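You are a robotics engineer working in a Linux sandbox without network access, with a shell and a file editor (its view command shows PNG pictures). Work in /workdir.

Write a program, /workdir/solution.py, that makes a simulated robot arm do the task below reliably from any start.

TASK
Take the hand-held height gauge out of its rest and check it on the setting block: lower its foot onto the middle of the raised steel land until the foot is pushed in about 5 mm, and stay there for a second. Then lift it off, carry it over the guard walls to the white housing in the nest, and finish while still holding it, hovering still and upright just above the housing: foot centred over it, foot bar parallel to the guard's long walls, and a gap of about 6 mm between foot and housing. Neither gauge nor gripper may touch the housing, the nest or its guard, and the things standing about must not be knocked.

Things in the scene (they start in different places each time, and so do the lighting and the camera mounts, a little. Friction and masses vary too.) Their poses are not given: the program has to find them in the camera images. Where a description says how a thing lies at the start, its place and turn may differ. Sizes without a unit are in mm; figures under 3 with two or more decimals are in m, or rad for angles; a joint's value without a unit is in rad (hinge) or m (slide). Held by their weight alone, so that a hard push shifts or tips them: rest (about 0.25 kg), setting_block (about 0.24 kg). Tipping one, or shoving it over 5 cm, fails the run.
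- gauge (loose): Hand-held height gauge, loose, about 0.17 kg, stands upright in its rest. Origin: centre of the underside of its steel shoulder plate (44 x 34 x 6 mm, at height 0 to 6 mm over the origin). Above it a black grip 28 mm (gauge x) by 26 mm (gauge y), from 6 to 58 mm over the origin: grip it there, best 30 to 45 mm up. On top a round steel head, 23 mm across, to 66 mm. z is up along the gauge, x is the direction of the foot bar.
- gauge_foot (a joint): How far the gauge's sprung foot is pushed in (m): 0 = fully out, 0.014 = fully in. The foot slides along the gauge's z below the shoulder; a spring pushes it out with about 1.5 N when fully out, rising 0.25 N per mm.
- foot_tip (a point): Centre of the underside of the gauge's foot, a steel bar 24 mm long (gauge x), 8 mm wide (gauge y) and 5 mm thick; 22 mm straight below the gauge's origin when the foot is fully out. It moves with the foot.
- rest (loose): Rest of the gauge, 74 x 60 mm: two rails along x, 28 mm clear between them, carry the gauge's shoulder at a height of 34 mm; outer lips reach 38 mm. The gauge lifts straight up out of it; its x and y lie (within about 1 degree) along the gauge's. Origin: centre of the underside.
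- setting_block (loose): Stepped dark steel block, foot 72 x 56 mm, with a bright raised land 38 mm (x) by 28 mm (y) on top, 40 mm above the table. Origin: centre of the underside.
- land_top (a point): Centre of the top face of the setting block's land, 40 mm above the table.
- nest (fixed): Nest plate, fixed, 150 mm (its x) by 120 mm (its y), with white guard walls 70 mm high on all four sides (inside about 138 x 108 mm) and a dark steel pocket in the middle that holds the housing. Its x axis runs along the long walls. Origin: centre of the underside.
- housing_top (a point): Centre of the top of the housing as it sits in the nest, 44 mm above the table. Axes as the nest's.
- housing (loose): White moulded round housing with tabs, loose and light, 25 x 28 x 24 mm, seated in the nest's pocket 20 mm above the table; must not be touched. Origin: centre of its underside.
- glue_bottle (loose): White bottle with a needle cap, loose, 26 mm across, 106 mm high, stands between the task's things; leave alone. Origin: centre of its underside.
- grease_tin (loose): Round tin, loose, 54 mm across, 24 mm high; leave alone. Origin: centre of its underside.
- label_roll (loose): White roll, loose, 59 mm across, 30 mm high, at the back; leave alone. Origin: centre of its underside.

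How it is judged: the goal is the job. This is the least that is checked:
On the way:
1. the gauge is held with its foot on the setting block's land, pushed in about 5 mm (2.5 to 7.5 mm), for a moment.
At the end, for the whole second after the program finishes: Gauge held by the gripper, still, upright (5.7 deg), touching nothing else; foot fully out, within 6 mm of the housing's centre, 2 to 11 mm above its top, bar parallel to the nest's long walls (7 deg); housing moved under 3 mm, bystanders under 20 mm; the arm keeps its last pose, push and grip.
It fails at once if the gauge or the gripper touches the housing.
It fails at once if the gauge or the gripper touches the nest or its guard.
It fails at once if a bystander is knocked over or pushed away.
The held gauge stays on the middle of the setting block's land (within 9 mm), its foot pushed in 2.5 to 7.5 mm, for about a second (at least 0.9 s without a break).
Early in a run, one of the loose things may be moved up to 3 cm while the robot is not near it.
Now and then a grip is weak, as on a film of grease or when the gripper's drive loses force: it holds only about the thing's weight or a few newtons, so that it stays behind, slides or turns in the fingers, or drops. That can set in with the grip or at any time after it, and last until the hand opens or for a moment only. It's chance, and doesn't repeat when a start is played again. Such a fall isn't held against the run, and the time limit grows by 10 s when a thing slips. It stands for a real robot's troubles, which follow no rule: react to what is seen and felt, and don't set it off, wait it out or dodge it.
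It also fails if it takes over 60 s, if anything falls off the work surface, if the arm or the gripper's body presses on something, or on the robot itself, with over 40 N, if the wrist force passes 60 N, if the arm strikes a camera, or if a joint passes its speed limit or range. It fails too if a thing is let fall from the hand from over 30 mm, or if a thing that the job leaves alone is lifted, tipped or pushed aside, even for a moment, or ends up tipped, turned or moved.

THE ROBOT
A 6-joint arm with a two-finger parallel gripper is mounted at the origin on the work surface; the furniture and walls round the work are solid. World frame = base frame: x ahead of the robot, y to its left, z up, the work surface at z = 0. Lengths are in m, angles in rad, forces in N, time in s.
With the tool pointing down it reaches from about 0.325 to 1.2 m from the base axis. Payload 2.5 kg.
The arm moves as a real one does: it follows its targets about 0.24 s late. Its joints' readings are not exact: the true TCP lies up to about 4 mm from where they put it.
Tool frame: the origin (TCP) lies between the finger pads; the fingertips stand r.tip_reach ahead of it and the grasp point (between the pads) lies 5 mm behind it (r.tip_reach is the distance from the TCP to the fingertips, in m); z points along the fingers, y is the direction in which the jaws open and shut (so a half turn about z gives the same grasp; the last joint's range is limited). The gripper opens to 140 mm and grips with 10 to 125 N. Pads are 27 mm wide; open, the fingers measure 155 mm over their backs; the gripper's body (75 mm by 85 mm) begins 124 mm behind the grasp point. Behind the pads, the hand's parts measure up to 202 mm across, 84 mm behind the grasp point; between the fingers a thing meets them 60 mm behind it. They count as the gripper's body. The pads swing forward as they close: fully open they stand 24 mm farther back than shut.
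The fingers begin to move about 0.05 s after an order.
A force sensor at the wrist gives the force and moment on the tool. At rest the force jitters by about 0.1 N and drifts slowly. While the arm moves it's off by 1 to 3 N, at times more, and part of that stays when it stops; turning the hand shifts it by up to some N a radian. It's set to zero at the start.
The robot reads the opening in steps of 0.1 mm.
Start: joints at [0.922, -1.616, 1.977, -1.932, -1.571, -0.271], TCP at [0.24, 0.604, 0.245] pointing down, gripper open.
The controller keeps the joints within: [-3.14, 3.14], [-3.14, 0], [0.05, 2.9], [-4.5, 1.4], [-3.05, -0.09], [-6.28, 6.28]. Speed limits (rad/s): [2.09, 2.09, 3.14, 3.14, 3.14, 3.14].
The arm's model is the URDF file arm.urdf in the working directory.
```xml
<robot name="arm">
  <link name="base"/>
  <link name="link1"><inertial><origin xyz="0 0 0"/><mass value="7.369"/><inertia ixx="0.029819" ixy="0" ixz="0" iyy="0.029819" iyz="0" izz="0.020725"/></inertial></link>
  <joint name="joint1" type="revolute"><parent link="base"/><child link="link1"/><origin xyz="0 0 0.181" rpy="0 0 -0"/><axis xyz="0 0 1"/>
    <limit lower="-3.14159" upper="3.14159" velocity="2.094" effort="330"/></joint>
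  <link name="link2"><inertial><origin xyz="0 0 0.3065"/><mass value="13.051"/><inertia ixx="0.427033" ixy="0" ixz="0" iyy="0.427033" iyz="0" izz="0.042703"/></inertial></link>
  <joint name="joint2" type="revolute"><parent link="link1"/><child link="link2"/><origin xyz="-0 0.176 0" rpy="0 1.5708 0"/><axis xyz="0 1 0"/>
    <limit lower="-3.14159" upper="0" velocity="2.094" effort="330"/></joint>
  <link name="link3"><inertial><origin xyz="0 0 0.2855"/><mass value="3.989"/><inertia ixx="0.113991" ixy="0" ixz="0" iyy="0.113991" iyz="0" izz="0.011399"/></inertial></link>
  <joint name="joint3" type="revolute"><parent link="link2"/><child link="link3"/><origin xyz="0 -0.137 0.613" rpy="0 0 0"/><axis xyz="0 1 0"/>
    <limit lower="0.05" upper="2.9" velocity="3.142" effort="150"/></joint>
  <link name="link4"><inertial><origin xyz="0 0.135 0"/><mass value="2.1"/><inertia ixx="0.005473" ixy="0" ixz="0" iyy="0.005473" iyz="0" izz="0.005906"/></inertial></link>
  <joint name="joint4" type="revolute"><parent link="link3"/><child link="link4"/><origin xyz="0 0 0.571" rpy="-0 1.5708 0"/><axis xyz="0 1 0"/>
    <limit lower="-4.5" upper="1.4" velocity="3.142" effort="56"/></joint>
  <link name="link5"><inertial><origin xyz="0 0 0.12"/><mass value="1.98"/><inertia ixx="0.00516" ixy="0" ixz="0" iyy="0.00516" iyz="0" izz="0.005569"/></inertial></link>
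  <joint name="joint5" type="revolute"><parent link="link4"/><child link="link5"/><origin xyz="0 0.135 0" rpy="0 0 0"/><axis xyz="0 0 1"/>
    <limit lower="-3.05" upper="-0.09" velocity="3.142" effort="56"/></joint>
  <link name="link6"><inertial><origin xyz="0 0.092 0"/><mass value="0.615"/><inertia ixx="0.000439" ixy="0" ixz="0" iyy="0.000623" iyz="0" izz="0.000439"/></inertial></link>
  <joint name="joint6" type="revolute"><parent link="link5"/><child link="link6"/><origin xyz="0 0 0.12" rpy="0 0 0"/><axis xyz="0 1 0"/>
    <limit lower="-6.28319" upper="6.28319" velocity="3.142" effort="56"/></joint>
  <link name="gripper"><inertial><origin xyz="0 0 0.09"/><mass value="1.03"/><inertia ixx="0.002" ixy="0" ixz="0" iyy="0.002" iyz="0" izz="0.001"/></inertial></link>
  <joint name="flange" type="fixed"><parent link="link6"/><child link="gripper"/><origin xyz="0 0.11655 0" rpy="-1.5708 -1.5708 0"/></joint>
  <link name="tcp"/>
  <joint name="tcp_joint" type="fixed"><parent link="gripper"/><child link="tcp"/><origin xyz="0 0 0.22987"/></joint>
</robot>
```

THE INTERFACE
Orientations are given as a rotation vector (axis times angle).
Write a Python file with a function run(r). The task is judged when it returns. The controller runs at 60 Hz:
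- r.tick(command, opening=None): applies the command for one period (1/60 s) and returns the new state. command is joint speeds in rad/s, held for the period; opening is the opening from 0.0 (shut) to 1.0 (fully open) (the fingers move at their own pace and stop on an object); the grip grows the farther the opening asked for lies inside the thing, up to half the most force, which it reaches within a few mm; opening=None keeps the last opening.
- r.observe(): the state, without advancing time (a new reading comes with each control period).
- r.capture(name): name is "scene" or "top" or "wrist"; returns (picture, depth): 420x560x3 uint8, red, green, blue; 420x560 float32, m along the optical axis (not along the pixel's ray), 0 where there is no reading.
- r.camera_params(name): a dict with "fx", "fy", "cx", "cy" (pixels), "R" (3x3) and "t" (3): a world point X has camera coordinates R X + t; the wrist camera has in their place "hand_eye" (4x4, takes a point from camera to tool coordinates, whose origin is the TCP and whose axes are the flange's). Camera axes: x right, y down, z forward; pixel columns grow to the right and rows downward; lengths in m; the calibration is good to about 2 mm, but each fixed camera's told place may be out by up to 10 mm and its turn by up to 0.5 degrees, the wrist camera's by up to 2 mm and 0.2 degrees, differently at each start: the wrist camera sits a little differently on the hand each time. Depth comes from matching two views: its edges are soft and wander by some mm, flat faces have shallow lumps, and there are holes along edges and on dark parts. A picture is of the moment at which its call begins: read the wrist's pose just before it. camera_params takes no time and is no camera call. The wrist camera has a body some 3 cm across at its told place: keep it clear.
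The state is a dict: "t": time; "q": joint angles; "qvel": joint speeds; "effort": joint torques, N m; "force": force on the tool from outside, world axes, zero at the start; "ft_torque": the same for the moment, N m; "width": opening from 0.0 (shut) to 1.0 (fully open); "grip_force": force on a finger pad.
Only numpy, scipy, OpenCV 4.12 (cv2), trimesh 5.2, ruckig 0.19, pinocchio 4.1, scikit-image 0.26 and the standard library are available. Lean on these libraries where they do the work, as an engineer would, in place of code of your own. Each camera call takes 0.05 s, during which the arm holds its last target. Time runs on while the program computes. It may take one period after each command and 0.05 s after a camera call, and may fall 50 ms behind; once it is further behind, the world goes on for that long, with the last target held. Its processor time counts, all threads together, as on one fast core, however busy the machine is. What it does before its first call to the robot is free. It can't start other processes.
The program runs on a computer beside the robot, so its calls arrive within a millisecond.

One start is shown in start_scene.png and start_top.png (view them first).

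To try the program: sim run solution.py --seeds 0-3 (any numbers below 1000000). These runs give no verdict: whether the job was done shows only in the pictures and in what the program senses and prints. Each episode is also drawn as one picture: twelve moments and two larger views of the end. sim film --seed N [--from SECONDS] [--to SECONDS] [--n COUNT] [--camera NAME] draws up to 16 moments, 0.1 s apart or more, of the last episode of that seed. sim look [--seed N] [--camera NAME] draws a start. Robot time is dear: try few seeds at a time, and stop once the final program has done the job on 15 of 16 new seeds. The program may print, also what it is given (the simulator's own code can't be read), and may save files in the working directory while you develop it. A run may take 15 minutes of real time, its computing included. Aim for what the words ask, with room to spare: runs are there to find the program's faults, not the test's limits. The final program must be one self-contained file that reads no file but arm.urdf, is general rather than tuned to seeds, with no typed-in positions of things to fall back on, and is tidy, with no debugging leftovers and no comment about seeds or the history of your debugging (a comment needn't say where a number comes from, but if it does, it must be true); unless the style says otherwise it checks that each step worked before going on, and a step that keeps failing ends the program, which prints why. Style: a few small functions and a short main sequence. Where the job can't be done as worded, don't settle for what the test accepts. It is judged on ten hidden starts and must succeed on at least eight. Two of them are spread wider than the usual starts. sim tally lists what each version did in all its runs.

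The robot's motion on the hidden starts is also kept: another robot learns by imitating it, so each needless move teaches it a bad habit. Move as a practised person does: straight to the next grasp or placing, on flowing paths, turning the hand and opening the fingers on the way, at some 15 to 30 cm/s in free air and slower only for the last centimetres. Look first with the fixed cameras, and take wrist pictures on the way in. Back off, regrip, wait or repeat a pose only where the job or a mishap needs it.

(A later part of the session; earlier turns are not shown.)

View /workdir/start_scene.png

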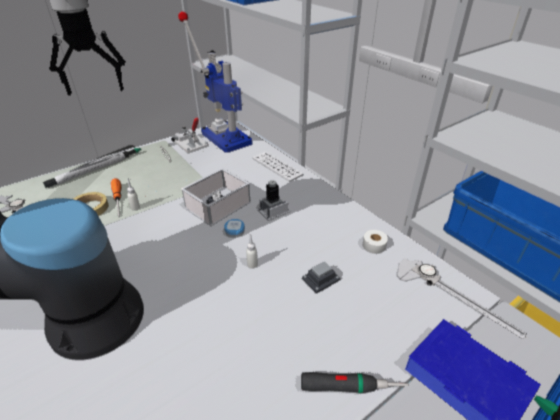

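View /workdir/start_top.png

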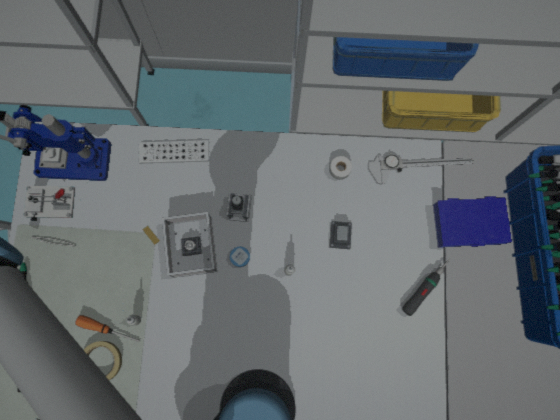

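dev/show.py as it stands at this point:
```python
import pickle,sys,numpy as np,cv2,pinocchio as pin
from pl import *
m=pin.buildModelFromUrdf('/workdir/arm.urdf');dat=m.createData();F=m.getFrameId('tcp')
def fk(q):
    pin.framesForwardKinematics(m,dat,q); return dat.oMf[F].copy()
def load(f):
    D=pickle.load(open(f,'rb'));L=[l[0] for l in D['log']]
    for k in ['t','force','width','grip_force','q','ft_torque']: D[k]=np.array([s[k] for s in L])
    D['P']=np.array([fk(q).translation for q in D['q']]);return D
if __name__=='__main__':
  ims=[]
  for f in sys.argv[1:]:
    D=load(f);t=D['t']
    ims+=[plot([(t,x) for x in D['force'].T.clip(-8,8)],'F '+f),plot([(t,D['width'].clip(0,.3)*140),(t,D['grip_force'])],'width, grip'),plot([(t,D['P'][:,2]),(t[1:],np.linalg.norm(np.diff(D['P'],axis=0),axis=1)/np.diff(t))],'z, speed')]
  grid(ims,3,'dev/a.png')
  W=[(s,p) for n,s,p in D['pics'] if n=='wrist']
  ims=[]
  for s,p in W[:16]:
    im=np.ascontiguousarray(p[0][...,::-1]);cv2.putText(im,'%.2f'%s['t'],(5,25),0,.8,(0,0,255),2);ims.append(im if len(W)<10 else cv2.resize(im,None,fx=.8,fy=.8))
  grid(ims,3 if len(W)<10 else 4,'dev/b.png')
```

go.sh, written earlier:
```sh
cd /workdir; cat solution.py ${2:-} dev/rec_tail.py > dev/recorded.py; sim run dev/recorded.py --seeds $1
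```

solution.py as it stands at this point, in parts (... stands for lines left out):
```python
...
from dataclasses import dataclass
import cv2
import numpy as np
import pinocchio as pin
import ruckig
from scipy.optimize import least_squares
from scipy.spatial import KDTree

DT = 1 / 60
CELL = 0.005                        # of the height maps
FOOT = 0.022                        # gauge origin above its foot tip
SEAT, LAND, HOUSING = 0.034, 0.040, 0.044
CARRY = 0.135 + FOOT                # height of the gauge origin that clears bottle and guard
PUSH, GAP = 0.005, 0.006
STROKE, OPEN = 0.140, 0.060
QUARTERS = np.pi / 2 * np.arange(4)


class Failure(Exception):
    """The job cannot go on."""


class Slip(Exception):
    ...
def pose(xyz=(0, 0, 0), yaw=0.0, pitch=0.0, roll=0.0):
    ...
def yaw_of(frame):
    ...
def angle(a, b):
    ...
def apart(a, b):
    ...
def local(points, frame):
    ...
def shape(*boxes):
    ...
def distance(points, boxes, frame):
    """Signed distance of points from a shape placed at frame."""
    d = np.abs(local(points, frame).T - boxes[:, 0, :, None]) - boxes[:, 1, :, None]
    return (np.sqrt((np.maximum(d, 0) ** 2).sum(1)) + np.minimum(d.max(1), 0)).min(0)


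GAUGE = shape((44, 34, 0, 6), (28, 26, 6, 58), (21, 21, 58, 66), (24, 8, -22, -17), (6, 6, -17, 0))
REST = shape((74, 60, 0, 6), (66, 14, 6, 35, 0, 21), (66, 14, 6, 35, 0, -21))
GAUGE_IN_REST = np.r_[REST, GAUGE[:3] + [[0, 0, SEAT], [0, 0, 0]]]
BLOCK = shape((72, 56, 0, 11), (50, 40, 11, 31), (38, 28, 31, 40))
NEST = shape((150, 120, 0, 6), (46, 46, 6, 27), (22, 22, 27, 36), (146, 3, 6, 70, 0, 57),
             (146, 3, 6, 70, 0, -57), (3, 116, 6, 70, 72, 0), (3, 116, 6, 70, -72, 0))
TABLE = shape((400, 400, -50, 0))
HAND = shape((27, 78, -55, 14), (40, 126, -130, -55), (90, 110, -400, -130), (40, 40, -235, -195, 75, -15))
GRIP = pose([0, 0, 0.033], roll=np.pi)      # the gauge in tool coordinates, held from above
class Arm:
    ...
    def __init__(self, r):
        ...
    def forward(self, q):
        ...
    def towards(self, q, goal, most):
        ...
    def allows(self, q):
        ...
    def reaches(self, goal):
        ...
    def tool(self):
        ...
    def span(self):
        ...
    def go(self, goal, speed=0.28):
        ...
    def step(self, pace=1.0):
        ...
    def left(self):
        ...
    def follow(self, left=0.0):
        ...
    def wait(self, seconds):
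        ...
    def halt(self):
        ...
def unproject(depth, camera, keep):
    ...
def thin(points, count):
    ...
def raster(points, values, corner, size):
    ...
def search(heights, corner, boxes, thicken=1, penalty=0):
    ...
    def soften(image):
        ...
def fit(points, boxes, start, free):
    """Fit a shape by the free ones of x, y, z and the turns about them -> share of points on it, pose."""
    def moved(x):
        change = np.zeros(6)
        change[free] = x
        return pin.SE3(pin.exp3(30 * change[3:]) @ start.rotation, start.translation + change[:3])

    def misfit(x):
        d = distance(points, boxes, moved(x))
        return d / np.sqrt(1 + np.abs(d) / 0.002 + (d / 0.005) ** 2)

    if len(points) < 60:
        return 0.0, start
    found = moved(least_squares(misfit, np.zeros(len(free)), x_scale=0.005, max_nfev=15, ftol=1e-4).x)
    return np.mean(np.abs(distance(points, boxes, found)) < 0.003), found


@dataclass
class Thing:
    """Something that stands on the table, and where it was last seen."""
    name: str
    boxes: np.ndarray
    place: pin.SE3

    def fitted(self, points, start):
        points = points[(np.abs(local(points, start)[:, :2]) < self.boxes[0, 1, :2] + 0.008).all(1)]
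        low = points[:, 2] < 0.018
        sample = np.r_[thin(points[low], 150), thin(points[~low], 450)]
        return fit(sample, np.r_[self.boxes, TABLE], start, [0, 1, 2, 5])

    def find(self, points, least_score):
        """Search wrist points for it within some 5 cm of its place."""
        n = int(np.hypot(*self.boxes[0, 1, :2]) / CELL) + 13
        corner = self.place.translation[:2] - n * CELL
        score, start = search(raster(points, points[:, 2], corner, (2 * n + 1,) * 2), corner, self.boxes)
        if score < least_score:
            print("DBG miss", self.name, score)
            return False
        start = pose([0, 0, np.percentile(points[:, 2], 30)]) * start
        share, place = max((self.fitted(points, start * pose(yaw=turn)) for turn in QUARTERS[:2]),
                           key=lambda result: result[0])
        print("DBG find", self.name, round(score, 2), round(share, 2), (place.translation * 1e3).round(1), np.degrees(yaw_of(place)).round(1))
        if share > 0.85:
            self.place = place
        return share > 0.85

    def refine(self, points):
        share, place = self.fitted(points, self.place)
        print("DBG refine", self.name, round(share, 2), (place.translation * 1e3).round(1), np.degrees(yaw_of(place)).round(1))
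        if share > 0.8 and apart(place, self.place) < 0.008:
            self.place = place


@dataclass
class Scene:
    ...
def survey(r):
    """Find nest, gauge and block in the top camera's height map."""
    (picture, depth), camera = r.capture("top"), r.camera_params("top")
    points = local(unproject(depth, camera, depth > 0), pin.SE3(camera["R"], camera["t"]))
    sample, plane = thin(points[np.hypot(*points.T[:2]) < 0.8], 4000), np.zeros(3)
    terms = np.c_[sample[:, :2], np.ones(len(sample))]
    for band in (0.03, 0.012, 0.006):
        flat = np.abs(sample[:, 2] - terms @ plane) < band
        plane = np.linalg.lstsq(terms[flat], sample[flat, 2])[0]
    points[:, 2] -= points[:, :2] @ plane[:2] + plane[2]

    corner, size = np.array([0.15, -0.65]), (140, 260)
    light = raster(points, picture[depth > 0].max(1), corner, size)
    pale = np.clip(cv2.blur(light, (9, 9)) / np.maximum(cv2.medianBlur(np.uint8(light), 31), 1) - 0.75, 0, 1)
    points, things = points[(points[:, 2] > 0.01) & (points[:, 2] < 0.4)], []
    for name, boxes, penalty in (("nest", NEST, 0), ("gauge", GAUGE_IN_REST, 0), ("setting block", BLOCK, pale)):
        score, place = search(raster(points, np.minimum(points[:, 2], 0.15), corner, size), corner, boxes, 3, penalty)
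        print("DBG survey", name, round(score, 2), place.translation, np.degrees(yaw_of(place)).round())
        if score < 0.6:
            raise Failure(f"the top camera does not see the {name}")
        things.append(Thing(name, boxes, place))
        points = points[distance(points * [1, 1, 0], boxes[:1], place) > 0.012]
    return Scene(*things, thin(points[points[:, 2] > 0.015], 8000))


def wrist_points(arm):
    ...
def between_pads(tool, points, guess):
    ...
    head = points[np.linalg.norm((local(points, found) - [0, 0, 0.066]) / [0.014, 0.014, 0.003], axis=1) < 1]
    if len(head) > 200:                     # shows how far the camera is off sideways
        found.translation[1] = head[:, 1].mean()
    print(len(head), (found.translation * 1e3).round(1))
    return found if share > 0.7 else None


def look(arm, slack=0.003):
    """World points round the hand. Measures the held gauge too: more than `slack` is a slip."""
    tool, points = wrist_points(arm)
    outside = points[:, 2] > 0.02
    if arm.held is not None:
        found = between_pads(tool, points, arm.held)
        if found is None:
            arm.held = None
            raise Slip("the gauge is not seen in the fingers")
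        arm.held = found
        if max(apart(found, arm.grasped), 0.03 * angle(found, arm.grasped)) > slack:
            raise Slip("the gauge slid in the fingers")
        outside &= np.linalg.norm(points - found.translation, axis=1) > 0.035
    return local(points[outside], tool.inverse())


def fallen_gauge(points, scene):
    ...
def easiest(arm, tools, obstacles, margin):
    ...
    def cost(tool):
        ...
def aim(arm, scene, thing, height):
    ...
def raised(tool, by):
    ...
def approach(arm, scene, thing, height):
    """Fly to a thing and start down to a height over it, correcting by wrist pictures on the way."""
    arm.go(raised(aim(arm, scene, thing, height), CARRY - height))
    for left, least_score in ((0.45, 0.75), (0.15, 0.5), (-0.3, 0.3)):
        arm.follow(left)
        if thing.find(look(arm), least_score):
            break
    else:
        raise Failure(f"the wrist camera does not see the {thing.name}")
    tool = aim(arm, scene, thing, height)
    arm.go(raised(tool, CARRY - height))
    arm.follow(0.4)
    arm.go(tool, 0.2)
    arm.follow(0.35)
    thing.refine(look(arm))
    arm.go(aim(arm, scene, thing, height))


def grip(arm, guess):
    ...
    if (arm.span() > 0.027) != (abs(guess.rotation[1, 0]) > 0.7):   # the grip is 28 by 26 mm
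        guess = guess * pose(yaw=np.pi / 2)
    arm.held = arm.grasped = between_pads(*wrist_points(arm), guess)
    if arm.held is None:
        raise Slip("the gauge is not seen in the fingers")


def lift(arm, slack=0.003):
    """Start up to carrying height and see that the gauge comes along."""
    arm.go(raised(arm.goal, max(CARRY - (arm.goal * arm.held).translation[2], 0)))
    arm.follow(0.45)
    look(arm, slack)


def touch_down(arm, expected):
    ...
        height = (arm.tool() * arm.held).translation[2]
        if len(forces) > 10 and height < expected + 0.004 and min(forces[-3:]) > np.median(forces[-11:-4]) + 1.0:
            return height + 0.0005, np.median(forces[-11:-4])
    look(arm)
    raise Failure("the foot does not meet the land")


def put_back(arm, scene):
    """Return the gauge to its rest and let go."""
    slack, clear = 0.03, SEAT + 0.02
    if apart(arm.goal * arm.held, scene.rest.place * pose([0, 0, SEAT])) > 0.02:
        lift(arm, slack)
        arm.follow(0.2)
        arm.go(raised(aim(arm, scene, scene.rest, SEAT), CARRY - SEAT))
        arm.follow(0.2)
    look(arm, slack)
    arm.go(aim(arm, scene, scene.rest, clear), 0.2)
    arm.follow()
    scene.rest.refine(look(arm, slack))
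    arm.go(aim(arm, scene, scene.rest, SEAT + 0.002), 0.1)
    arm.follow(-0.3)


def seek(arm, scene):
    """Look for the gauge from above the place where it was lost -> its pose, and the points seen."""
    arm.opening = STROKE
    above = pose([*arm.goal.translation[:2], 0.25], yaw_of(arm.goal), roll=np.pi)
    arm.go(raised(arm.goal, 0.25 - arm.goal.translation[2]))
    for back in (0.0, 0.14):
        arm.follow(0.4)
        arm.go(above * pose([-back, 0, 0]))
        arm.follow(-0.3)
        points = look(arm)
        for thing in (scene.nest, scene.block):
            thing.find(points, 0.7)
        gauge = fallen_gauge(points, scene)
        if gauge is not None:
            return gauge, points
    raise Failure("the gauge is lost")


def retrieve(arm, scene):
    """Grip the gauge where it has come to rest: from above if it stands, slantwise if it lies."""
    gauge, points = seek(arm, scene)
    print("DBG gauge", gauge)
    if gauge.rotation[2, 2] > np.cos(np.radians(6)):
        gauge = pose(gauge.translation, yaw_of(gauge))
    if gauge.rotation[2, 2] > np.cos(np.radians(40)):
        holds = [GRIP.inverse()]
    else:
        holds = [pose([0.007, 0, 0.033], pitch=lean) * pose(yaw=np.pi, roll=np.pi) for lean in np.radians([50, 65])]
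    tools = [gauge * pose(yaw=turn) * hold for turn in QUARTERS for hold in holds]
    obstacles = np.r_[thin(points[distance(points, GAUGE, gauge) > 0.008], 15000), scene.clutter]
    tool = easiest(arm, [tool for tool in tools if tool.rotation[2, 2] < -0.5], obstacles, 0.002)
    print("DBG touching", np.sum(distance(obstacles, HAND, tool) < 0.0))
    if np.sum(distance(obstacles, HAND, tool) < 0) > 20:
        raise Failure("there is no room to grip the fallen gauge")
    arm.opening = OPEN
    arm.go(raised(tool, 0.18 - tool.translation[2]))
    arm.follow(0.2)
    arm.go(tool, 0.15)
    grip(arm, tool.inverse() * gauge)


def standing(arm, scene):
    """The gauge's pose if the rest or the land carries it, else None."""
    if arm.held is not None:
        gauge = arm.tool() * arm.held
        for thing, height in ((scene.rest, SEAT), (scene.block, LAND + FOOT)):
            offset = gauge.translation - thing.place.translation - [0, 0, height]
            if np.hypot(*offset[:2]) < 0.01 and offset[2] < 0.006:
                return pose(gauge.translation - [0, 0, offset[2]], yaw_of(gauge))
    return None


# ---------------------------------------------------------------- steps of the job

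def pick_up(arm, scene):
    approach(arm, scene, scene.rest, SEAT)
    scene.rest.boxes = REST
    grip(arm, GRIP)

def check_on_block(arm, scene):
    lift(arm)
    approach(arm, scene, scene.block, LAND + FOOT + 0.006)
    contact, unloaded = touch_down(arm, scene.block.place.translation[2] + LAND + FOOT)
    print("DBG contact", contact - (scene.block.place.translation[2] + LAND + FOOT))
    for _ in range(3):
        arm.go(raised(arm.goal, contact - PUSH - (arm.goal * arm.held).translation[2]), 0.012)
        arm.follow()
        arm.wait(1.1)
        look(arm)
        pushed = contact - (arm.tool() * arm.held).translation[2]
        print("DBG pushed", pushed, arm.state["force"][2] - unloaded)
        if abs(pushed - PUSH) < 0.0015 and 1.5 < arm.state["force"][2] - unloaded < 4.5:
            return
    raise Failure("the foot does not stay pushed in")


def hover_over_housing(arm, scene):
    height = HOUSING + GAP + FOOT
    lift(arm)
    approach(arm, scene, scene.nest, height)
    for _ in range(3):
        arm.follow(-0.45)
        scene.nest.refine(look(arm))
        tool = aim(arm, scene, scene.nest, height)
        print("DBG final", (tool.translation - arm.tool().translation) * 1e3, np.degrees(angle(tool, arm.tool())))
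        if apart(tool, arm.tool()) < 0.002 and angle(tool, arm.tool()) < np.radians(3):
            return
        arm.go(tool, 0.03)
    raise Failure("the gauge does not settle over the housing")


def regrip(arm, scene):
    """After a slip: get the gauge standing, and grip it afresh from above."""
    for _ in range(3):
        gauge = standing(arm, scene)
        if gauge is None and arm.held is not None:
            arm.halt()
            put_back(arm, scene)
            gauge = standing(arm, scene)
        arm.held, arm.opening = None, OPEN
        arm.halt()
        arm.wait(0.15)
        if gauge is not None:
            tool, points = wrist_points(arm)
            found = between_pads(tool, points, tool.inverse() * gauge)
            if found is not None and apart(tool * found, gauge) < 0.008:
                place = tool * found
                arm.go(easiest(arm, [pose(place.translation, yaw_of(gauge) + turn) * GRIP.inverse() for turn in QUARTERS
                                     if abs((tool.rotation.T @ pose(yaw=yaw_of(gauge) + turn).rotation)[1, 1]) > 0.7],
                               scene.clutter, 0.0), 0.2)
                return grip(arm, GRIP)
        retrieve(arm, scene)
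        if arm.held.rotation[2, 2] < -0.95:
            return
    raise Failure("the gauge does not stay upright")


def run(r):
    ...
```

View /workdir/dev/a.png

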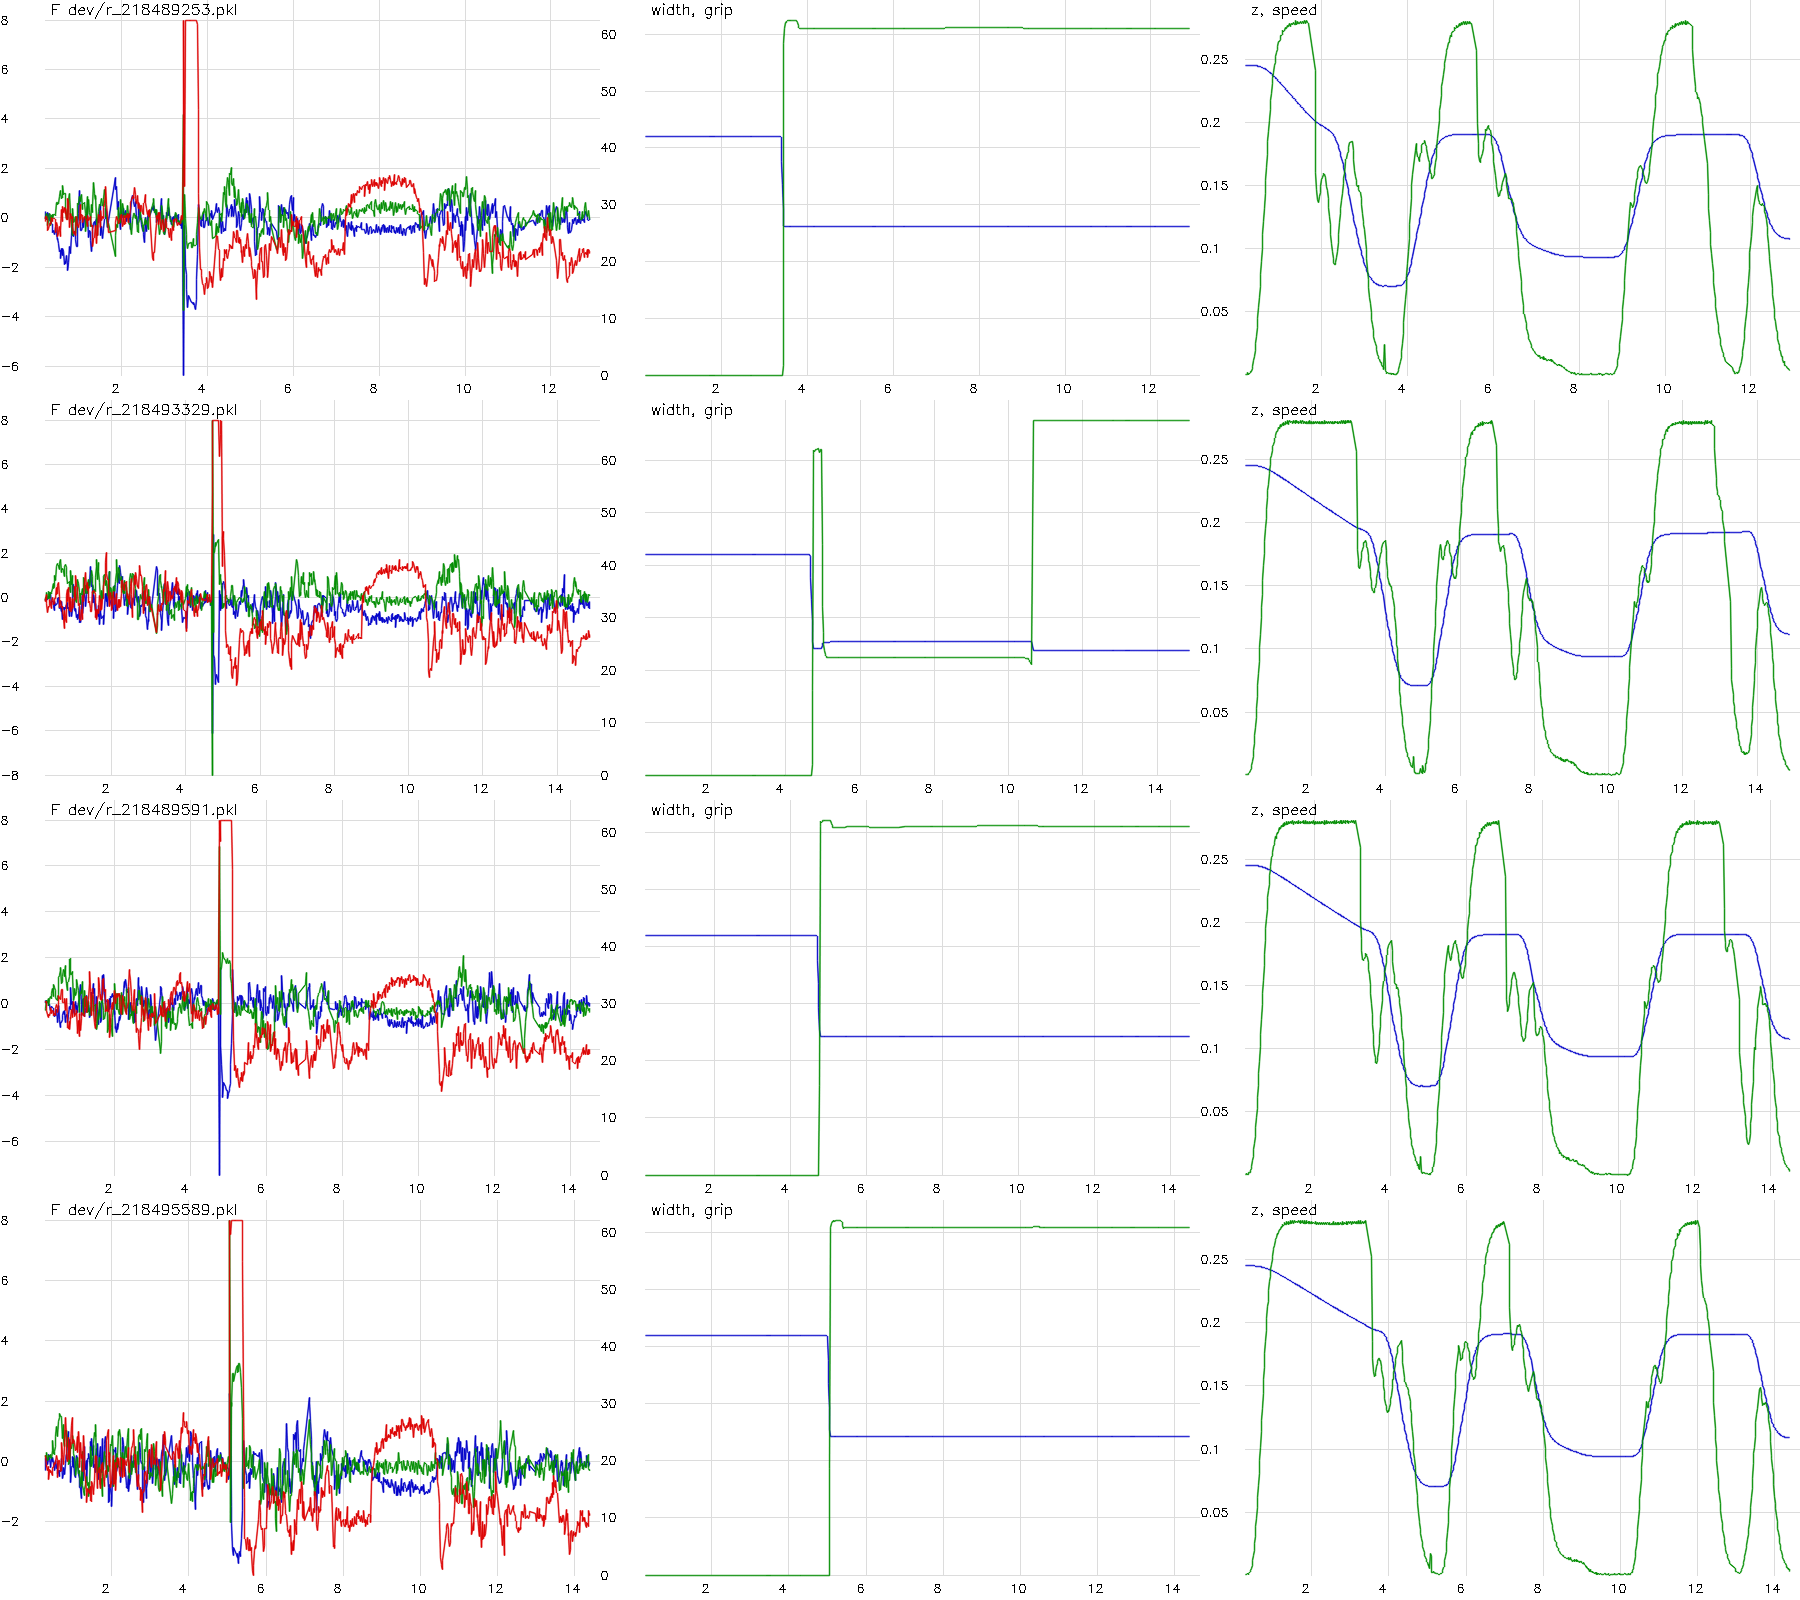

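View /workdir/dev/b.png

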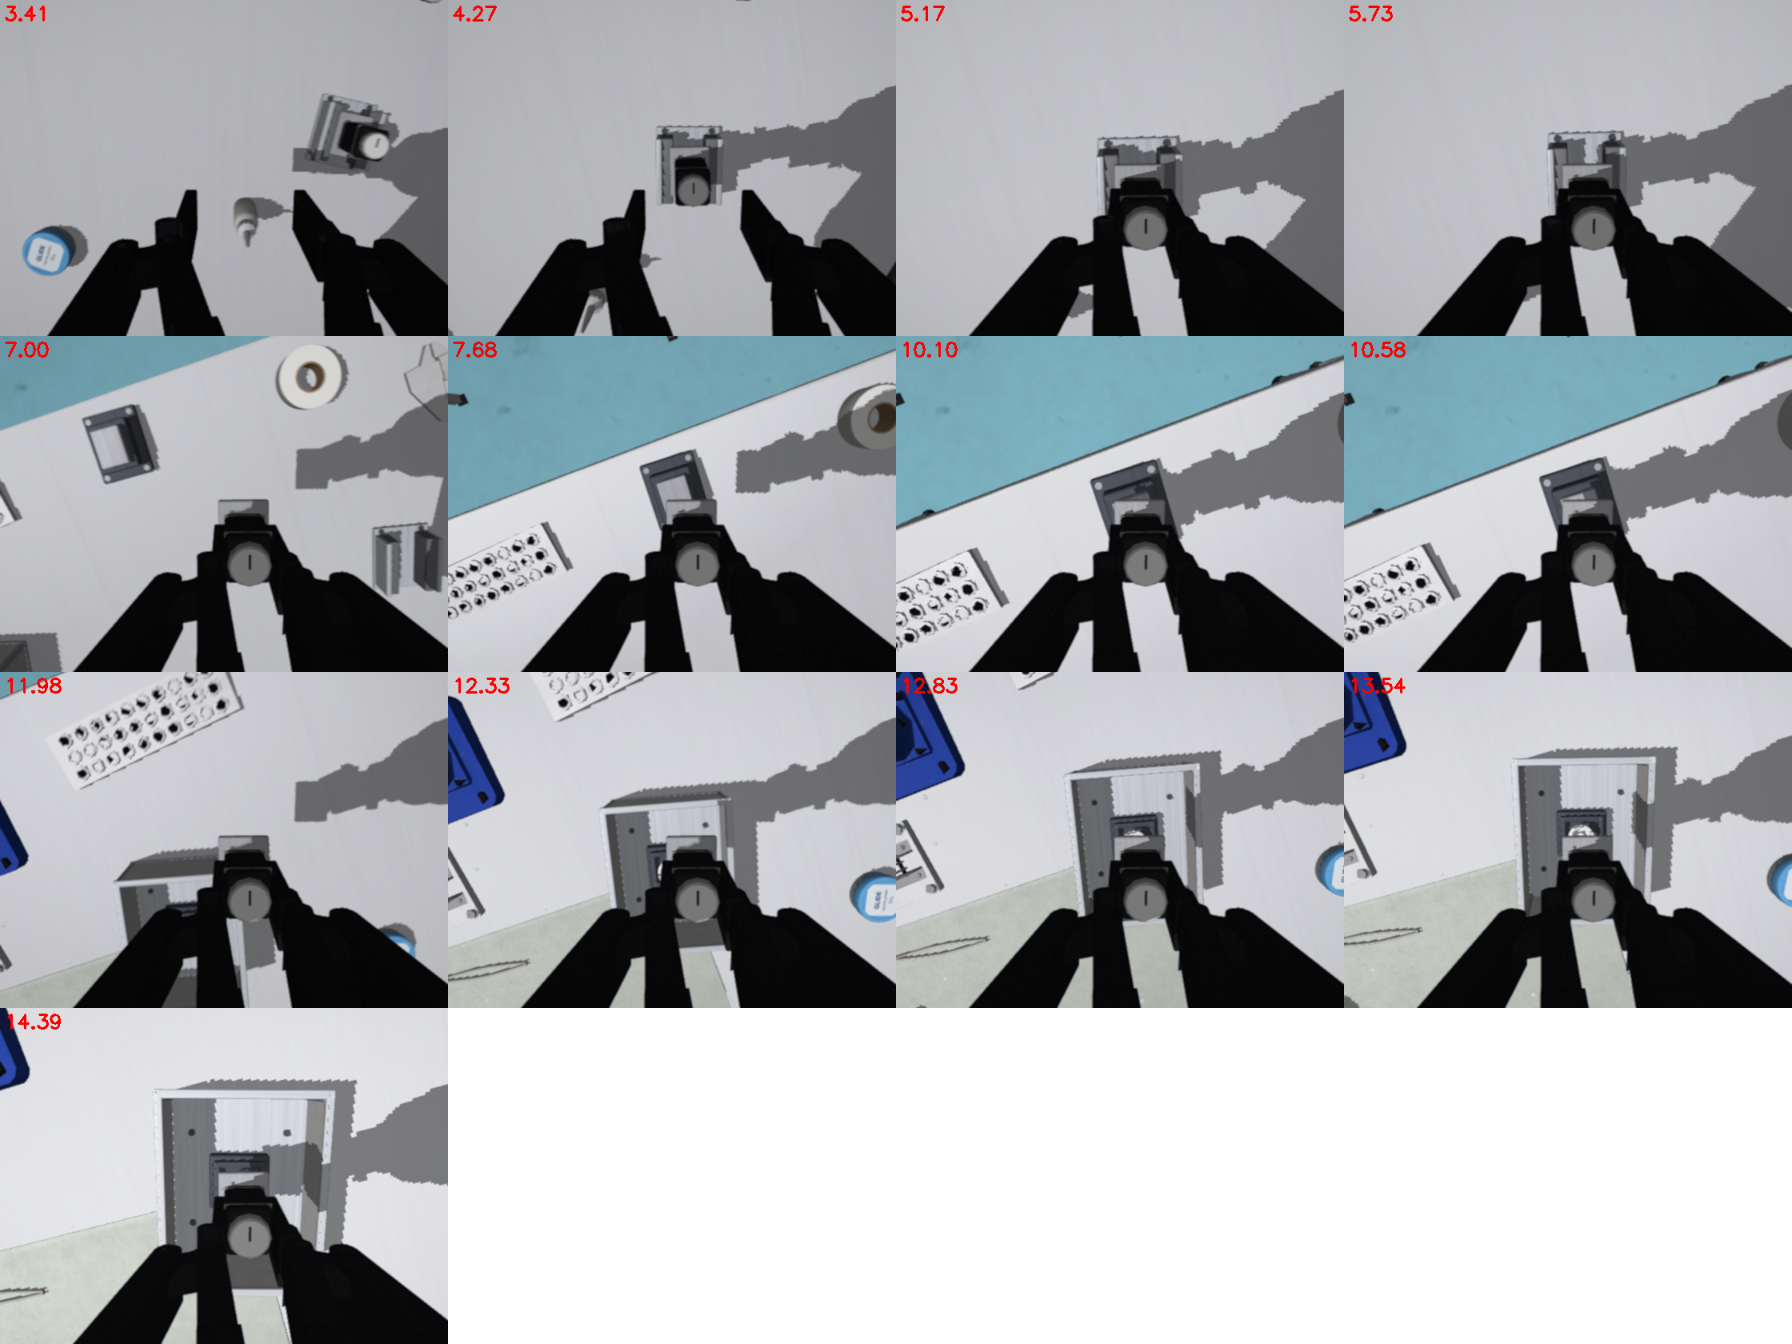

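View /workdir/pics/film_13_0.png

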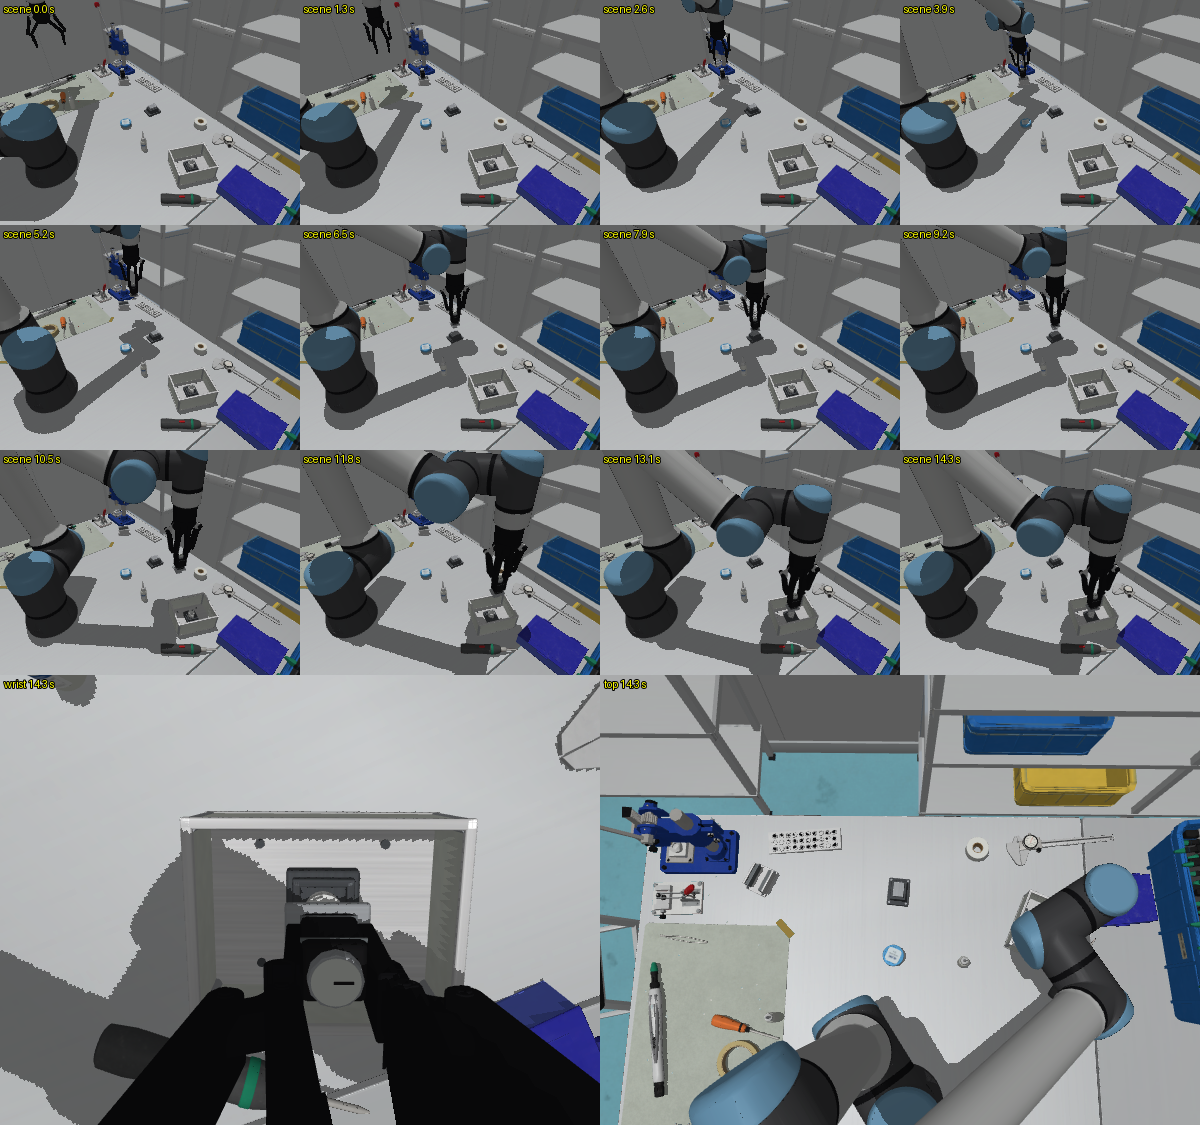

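```bash
cd /workdir; cat > dev/t5.py <<'E'
import sys,time,glob,cProfile,pstats,io,contextlib;sys.path.insert(0,'/workdir')
from show import *
import solution as S
from solution import *
cv2.setNumThreads(1)
class R:
    def __init__(s,D): s.D=D;s.k=0
    def observe(s): return s.D['pics'][s.k][1]
    def capture(s,n): return s.D['pics'][s.k][2]
    def camera_params(s,n): return s.D['p'][n]
pr=cProfile.Profile()
for f in sys.argv[1:]:
    D=load(f);r=R(D);arm=Arm(r);sc=survey(r);c=sc.nest.place
    for k in range(9,len(D['pics'])):
        r.k=k;arm.held=arm.grasped=GRIP;sc.nest.place=c
        pr.enable();t0=time.process_time()
        with contextlib.redirect_stdout(io.StringIO()): P=look(arm,1)
        t1=time.process_time();sc.nest.find(P,0.1);t2=time.process_time();aim(arm,sc,sc.nest,.07);pr.disable()
        print('     %.0f %.0f %.0f ms'%((t1-t0)*1e3,(t2-t1)*1e3,(time.process_time()-t2)*1e3))
pstats.Stats(pr).sort_stats('tottime').print_stats(14)
E
OMP_NUM_THREADS=1 OPENBLAS_NUM_THREADS=1 python3 dev/t5.py dev/r_218489253.pkl dev/r_218493329.pkl dev/r_218489591.pkl dev/r_218495589.pkl | grep -v survey | cut -c1-150
```

```text
DBG find nest 0.32 0.94 [ 432.4 -340.5    2.5] -22.0
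     36 112 4 ms
DBG find nest 0.45 0.98 [ 430.7 -340.1    2.1] -20.8
     25 113 4 ms
DBG find nest 0.69 0.94 [ 430.4 -341.     1.9] -21.9
     27 108 4 ms
DBG find nest 0.61 0.94 [ 430.2 -340.4    1.9] -21.8
     26 104 4 ms
DBG find nest 0.45 0.96 [ 430.3 -340.6    2.2] -21.8
     22 91 4 ms
DBG find nest 0.55 0.94 [ 455.8 -320.4    3.2] 2.2
     32 108 4 ms
DBG find nest 0.58 0.93 [ 455.2 -323.4    3.3] 3.0
     26 97 4 ms
DBG find nest 0.55 0.93 [ 454.1 -323.7    2.7] 2.3
     30 113 5 ms
DBG find nest 0.39 0.98 [ 454.8 -323.4    3.1] 2.0
     32 102 4 ms
DBG find nest 0.44 0.95 [ 420.3 -250.7    2.1] 0.7
     26 112 4 ms
DBG find nest 0.51 0.94 [ 417.8 -250.5    2.2] -0.4
     35 90 5 ms
DBG find nest 0.59 0.93 [ 418.1 -251.1    2.1] 0.4
     31 108 3 ms
DBG find nest 0.4 0.97 [ 419.6 -250.9    2.5] 0.1
     27 99 4 ms
DBG find nest 0.32 0.98 [444.6 308.9   2.8] -17.1
     44 159 5 ms
DBG find nest 0.41 0.94 [444.6 309.6   2.8] -15.6
     44 157 4 ms
DBG find nest 0.49 0.93 [443.3 310.2   2.8] -15.4
     40 139 4 ms
DBG find nest 0.54 0.92 [443.6 311.1   2.5] -16.9
     29 170 6 ms
DBG find nest 0.42 0.98 [444.  309.7   2.8] -15.4
     47 170 6 ms
         360144 function calls (358239 primitive calls) in 2.811 seconds

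   Ordered by: internal time
   List reduced from 318 to 14 due to restriction <14>

   ncalls  tottime  percall  cumtime  percall filename:lineno(function)
    19275    1.014    0.000    1.014    0.000 {method 'reduce' of 'numpy.ufunc' objects}
     3684    0.394    0.000    1.320    0.000 /workdir/solution.py:61(distance)
      648    0.274    0.000    0.274    0.000 {matchTemplate}
     4098    0.117    0.000    0.117    0.000 /workdir/solution.py:51(local)
       18    0.103    0.006    0.510    0.028 /workdir/solution.py:189(search)
     3270    0.064    0.000    0.066    0.000 /workdir/solution.py:212(moved)
     3198    0.042    0.000    1.292    0.000 /workdir/solution.py:217(misfit)
       36    0.035    0.001    1.555    0.043 /workdir/solution.py:234(fitted)
       18    0.031    0.002    0.054    0.003 /workdir/solution.py:180(raster)
       18    0.028    0.002    0.579    0.032 /workdir/solution.py:325(look)
```

```bash
cd /workdir; python3 - <<'E'
s=open('solution.py').read()
def rep(a,b):
    global s
    assert s.count(a)==1,(s.count(a),a)
    s=s.replace(a,b)
rep('''    d = np.abs(local(points, frame).T - boxes[:, 0, :, None]) - boxes[:, 1, :, None]
    return (np.sqrt((np.maximum(d, 0) ** 2).sum(1)) + np.minimum(d.max(1), 0)).min(0)
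''','''    centres, halves = boxes.transpose(1, 2, 0)[..., None].copy()
    beyond = np.abs(local(points, frame).T.copy()[:, None] - centres) - halves
    return (np.sqrt((np.maximum(beyond, 0) ** 2).sum(0)) + np.minimum(beyond.max(0), 0)).min(0)
''')
rep('''    place: pin.SE3

''','''    place: pin.SE3
    good_score: float       # of a search in which enough of it is in view

''')
rep('''    def find(self, points, least_score):
        """Search wrist points for it within some 5 cm of its place."""''','''    def find(self, points, strictness=1.0):
        """Search wrist points for it within some 5 cm of its place."""''')
rep("if score < least_score:","if score < strictness * self.good_score:")
rep('''        if share > 0.8 and apart(place, self.place) < 0.008:
            self.place = place
''','''        if share > 0.8 and apart(place, self.place) < 0.008:
            self.place = place
        elif not self.find(points, 0.4):
            raise Failure(f"the {self.name} is not where it was seen")
''')
rep('''    for name, boxes, penalty in (("nest", NEST, 0), ("gauge", GAUGE_IN_REST, 0), ("setting block", BLOCK, pale)):
''','''    for name, boxes, penalty, good_score in (("nest", NEST, 0, 0.3), ("gauge", GAUGE_IN_REST, 0, 0.75),
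                                             ("setting block", BLOCK, pale, 0.75)):
''')
rep("Thing(name, boxes, place))","Thing(name, boxes, place, good_score))")
rep('''    for left, least_score in ((0.45, 0.75), (0.15, 0.5), (-0.3, 0.3)):
        arm.follow(left)
        if thing.find(look(arm), least_score):''','''    for left, strictness in ((0.45, 1.0), (0.25, 0.7), (-0.3, 0.4)):
        arm.follow(left)
        if thing.find(look(arm), strictness):''')
rep('''def look(arm, slack=0.003):
    """World points round the hand. Measures the held gauge too: more than `slack` is a slip."""''','''def look(arm, wary=True):
    """World points round the hand. Measures the held gauge too and, if wary, reports its sliding."""''')
rep('''        if max(apart(found, arm.grasped), 0.03 * angle(found, arm.grasped)) > slack:
''','''        slack = 0.012 if arm.state["grip_force"] > FIRM else 0.003
        if wary and max(apart(found, arm.grasped), 0.05 * angle(found, arm.grasped)) > slack:
''')
rep("STROKE, OPEN = 0.140, 0.060\n","STROKE, OPEN, AJAR = 0.140, 0.060, 0.040\nFIRM = 55                           # grip force of a sound grip\n")
rep("def lift(arm, slack=0.003):","def lift(arm, wary=True):")
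rep("    arm.follow(0.45)\n    look(arm, slack)","    arm.follow(0.45)\n    look(arm, wary)")
a=s.index("def put_back");b=s.index("def seek")
s=s[:a]+'''def put_back(arm, scene):
    """Stand the gauge in its rest again."""
    arm.halt()
    if np.hypot(*((arm.goal * arm.held).translation - scene.rest.place.translation)[:2]) > 0.01:
        lift(arm, wary=False)
        arm.follow(0.25)
        arm.go(raised(aim(arm, scene, scene.rest, SEAT), CARRY - SEAT))
        arm.follow(0.2)
    look(arm, wary=False)
    arm.go(aim(arm, scene, scene.rest, SEAT + 0.015), 0.2)
    arm.follow()
    scene.rest.refine(look(arm, wary=False))
    arm.go(aim(arm, scene, scene.rest, SEAT + 0.001), 0.05)
    arm.follow(-0.3)


def standing(arm, scene):
    """The held gauge's pose if the rest or the land carries it, else None."""
    if arm.held is not None:
        gauge = arm.tool() * arm.held
        for thing, height in ((scene.rest, SEAT), (scene.block, LAND + FOOT)):
            offset = gauge.translation - thing.place.translation - [0, 0, height]
            if np.hypot(*offset[:2]) < 0.01 and offset[2] < 0.006:
                return pose(gauge.translation - [0, 0, offset[2]], yaw_of(gauge))
    return None


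def release(arm, scene):
    """Let go -> the gauge's pose if it is seen to stay standing, else None."""
    gauge = standing(arm, scene)
    arm.held, arm.opening = None, AJAR
    arm.halt()
    if gauge is not None:
        tool, points = wrist_points(arm)
        found = between_pads(tool, points, tool.inverse() * gauge)
        if found is not None and apart(tool * found, gauge) < 0.006:
            return gauge
    return None


'''+s[b:]
a=s.index("def standing",s.index("def retrieve"));b=s.index("# ---------------------------------------------------------------- steps")
s=s[:a]+s[b:]
a=s.index("    for _ in range(3):\n        gauge = standing");b=s.index("        if arm.held.rotation[2, 2] < -0.95")
s=s[:a]+'''    for _ in range(3):
        if arm.held is not None and standing(arm, scene) is None:
            put_back(arm, scene)
        gauge = release(arm, scene)
        if gauge is None:
            retrieve(arm, scene)
        else:
            tools = [gauge * pose(yaw=turn) * GRIP.inverse() for turn in QUARTERS]
            arm.go(min(tools, key=lambda tool: angle(tool, arm.goal)), 0.15)
            grip(arm, GRIP)
'''+s[b:]
rep('''    arm.opening = STROKE
    above''','''    above''')
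rep('''        arm.follow(0.4)
        arm.go(above''','''        arm.follow(0.3)
        arm.opening = STROKE
        arm.go(above''')
rep("thing.find(points, 0.7)","thing.find(points)")
open('solution.py','w').write(s)
E
OMP_NUM_THREADS=1 OPENBLAS_NUM_THREADS=1 python3 dev/t5.py dev/r_218489253.pkl | grep -v survey | cut -c1-150 | head -24
bash dev/go.sh 4-9 | grep -v "DBG pads\|DBG survey\|drawn"
```

```text
DBG find nest 0.32 0.94 [ 432.4 -340.5    2.5] -22.0
     35 79 3 ms
DBG find nest 0.45 0.98 [ 430.7 -340.1    2.1] -20.8
     17 59 3 ms
DBG find nest 0.69 0.94 [ 430.4 -341.     1.9] -21.9
     16 58 3 ms
DBG find nest 0.61 0.94 [ 430.2 -340.4    1.9] -21.8
     16 57 3 ms
DBG find nest 0.45 0.96 [ 430.3 -340.6    2.2] -21.8
     16 55 3 ms
         101617 function calls (101052 primitive calls) in 0.425 seconds

   Ordered by: internal time
   List reduced from 318 to 14 due to restriction <14>

   ncalls  tottime  percall  cumtime  percall filename:lineno(function)
      180    0.071    0.000    0.071    0.000 {matchTemplate}
     1013    0.051    0.000    0.080    0.000 /workdir/solution.py:62(distance)
     5288    0.050    0.000    0.050    0.000 {method 'reduce' of 'numpy.ufunc' objects}
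     1128    0.028    0.000    0.028    0.000 /workdir/solution.py:52(local)
        5    0.025    0.005    0.128    0.026 /workdir/solution.py:191(search)
      898    0.011    0.000    0.011    0.000 /workdir/solution.py:214(moved)
       10    0.009    0.001    0.158    0.016 /workdir/solution.py:237(fitted)
seed 4: ran (15.62 s, 0.25 s of it while the program computed)
  peaks (forces smoothed over 0.04 s; joint_speed as a share of its limit): {'wrist_N': 14.46, 'joint_speed': 0.38}
  printed:
    DBG find gauge 0.94 0.97 [ 485.  -364.     0.7] -14.7
    DBG refine gauge 0.95 [ 485.1 -364.1    0.5] -14.8
    DBG grip 5.6167 0.026251167466878896 61.68282151222229
    DBG find setting block 0.99 0.99 [7.057e+02 6.160e+01 2.000e-01] -12.8
    DBG refine setting block 0.94 [7.056e+02 6.010e+01 6.000e-01] -11.1
    DBG contact 0.0008267763866623978
    DBG pushed 0.00507859174521804 2.915862965493276
    DBG find nest 0.32 0.97 [4.498e+02 1.767e+02 2.000e-01] -1.2
    DBG refine nest 0.93 [4.485e+02 1.769e+02 1.000e-01] -0.2
    DBG refine nest 0.98 [448.8 177.2   0.5] -0.4
    DBG final [0.51427602 0.22454922 0.27736128] 0.15881282077689327
    Done: the gauge is checked and hovers over the housing.
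    dev/r_218662073.pkl
seed 5: ran (14.23 s, 0.22 s of it while the program computed)
  peaks (forces smoothed over 0.04 s; joint_speed as a share of its limit): {'wrist_N': 14.68, 'joint_speed': 0.31}
  printed:
    DBG find gauge 0.86 0.97 [391.4 200.4   2.9] -2.7
    DBG refine gauge 0.96 [391.1 199.3   2.4] -5.3
    DBG grip 3.6333 0.02812341490721703 62.013384103775024
    DBG miss setting block 0.5439502
    DBG miss setting block 0.34806424
    DBG find setting block 0.96 0.98 [ 441.5 -197.1    2.8] -26.6
    DBG refine setting block 0.98 [ 441.6 -196.3    2.4] -25.1
    DBG contact 4.8082284328024305e-05
    DBG pushed 0.0048536154453637445 3.2529975308194254
    DBG find nest 0.6 0.9 [499.9  47.4   2.3] -11.9
    DBG refine nest 0.93 [500.3  47.9   2.4] -11.7
    DBG refine nest 0.96 [500.7  48.6   2.4] -11.5
    DBG final [ 0.58086938  0.79887015 -0.21977295] 0.18808672179839245
    Done: the gauge is checked and hovers over the housing.
    dev/r_218662071.pkl
seed 6: ran (15.83 s, 0.3 s of it while the program computed)
  peaks (forces smoothed over 0.04 s; joint_speed as a share of its limit): {'wrist_N': 15.89, 'joint_speed': 0.25}
  printed:
    DBG miss gauge 0.26369908
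    DBG find gauge 0.91 0.98 [564.3 125.3   1.7] -0.9
    DBG refine gauge 0.97 [564.1 124.7   1.9] -0.1
    DBG grip 4.4 0.028264001817941666 62.25812315940857
    DBG miss setting block 0.27207237
    DBG miss setting block 0.08375845
    DBG find setting block 0.63 0.88 [ 511.  -373.6    1.1] 29.0
    DBG refine setting block 0.98 [ 511.1 -381.8    1.3] -13.2
    DBG find setting block 0.74 0.96 [ 505.  -384.7    1.2] 72.6
    DBG contact 0.002215282048778869
    DBG pushed 0.004929264905214739 3.201974461367564
    DBG find nest 0.53 0.93 [588.6 -29.8   1.1] 17.7
    DBG refine nest 0.94 [588.3 -30.5   1.2] 18.1
    DBG refine nest 0.97 [589.4 -30.7   2. ] 16.6
    DBG final [ 1.32027595 -0.17304528  0.75029366] 1.5139718566468316
    Done: the gauge is checked and hovers over the housing.
    dev/r_218667299.pkl
seed 7: ran (12.55 s, 0.17 s of it while the program computed)
  peaks (forces smoothed over 0.04 s; joint_speed as a share of its limit): {'wrist_N': 14.92, 'joint_speed': 0.31}
  printed:
    DBG find gauge 0.94 0.98 [393.2 196.1   2.3] 3.0
    DBG refine gauge 0.97 [392.9 195.7   2.1] 4.2
    DBG grip 3.5917 0.026124595398664477 61.89017415046692
    DBG find setting block 0.97 0.99 [546.6  82.7   1.9] 31.3
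    DBG refine setting block 0.98 [545.6  82.6   1.7] 30.9
    DBG contact 0.0010915962272370905
    DBG pushed 0.004885033397960169 2.699450538968591
    DBG find nest 0.58 0.94 [ 471.  -183.8    2.1] -9.6
    DBG refine nest 0.94 [ 468.8 -184.     1.8] -10.0
    DBG refine nest 0.98 [ 469.9 -184.     2.2] -9.6
    DBG final [ 1.03416458 -0.09237575  0.1723674 ] 0.4773228505693187
    Done: the gauge is checked and hovers over the housing.
    dev/r_218660908.pkl
seed 8: ran (15.45 s, 0.33 s of it while the program computed)
  peaks (forces smoothed over 0.04 s; joint_speed as a share of its limit): {'wrist_N': 15.05, 'joint_speed': 0.33}
  printed:
    DBG find gauge 0.9 0.98 [ 500.6 -178.6    3.6] 2.3
    DBG refine gauge 0.98 [ 500.2 -178.9    3.1] 2.3
    DBG grip 5.1833 0.026119347288370134 61.72088027000427
    DBG find setting block 0.96 1.0 [559.6 309.3   2.5] 15.9
    DBG refine setting block 0.98 [559.5 309.9   3. ] 17.0
    DBG contact 0.0006535714655449831
    DBG pushed 0.00507509683220226 3.092797306070267
    DBG find nest 0.61 0.94 [539.2 -34.7   3.1] -10.6
    DBG refine nest 0.95 [537.5 -34.4   2.7] -10.9
    DBG refine nest 0.98 [538.9 -34.5   3.1] -10.8
    DBG final [ 1.96215795 -0.04987782  0.02101206] 0.14753272209788013
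    Done: the gauge is checked and hovers over the housing.
    dev/r_218695290.pkl
seed 9: ran (17.54 s, 0.34 s of it while the program computed)
  peaks (forces smoothed over 0.04 s; joint_speed as a share of its limit): {'wrist_N': 14.17, 'joint_speed': 0.3}
  printed:
    DBG find gauge 0.9 0.97 [369.  220.9   3.8] 19.4
    DBG refine gauge 0.96 [369.  220.3   3.5] 17.2
    DBG grip 3.45 0.026229614080359377 60.98755097933463
    4.0 s: the gauge slid in the fingers; gripping again.
    4.1 s: the gauge left the fingers; gripping again.
    DBG miss nest 0.0
    DBG miss setting block 0.0
    DBG fallen [np.float64(0.97), np.float64(0.97), np.float64(0.97), np.float64(0.97), np.float64(0.84), np.float64(0.82), np.float64(0.84), np.float64(0.87)]
    DBG gauge   R =
     -0.953615   0.300054 -0.0242114
      -0.29971  -0.953882 -0.0168335
    -0.0281458 -0.0087963   0.999565
      p =  0.371265  0.220727 0.0380995
    
    DBG touching 0
    DBG grip 7.7417 0.026121260922908784 61.78261041641235
    DBG find setting block 0.95 0.98 [671.3 -84.9   4.1] 30.0
    DBG refine setting block 0.97 [670.5 -85.6   3.8] 30.3
    DBG contact 0.00021268897441070744
    DBG pushed 0.005039231324972145 2.803863124956568
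    DBG find nest 0.35 0.92 [ 409.3 -246.8    3.5] -19.4
    DBG refine nest 0.94 [ 405.3 -245.6    3.5] -19.1
    DBG refine nest 0.97 [ 405.2 -246.     3.6] -19.3
    DBG final [ 0.09902109 -0.60658059  0.139005  ] 0.20479168704586356
    Done: the gauge is checked and hovers over the housing.
    dev/r_218716045.pkl
6 run
```

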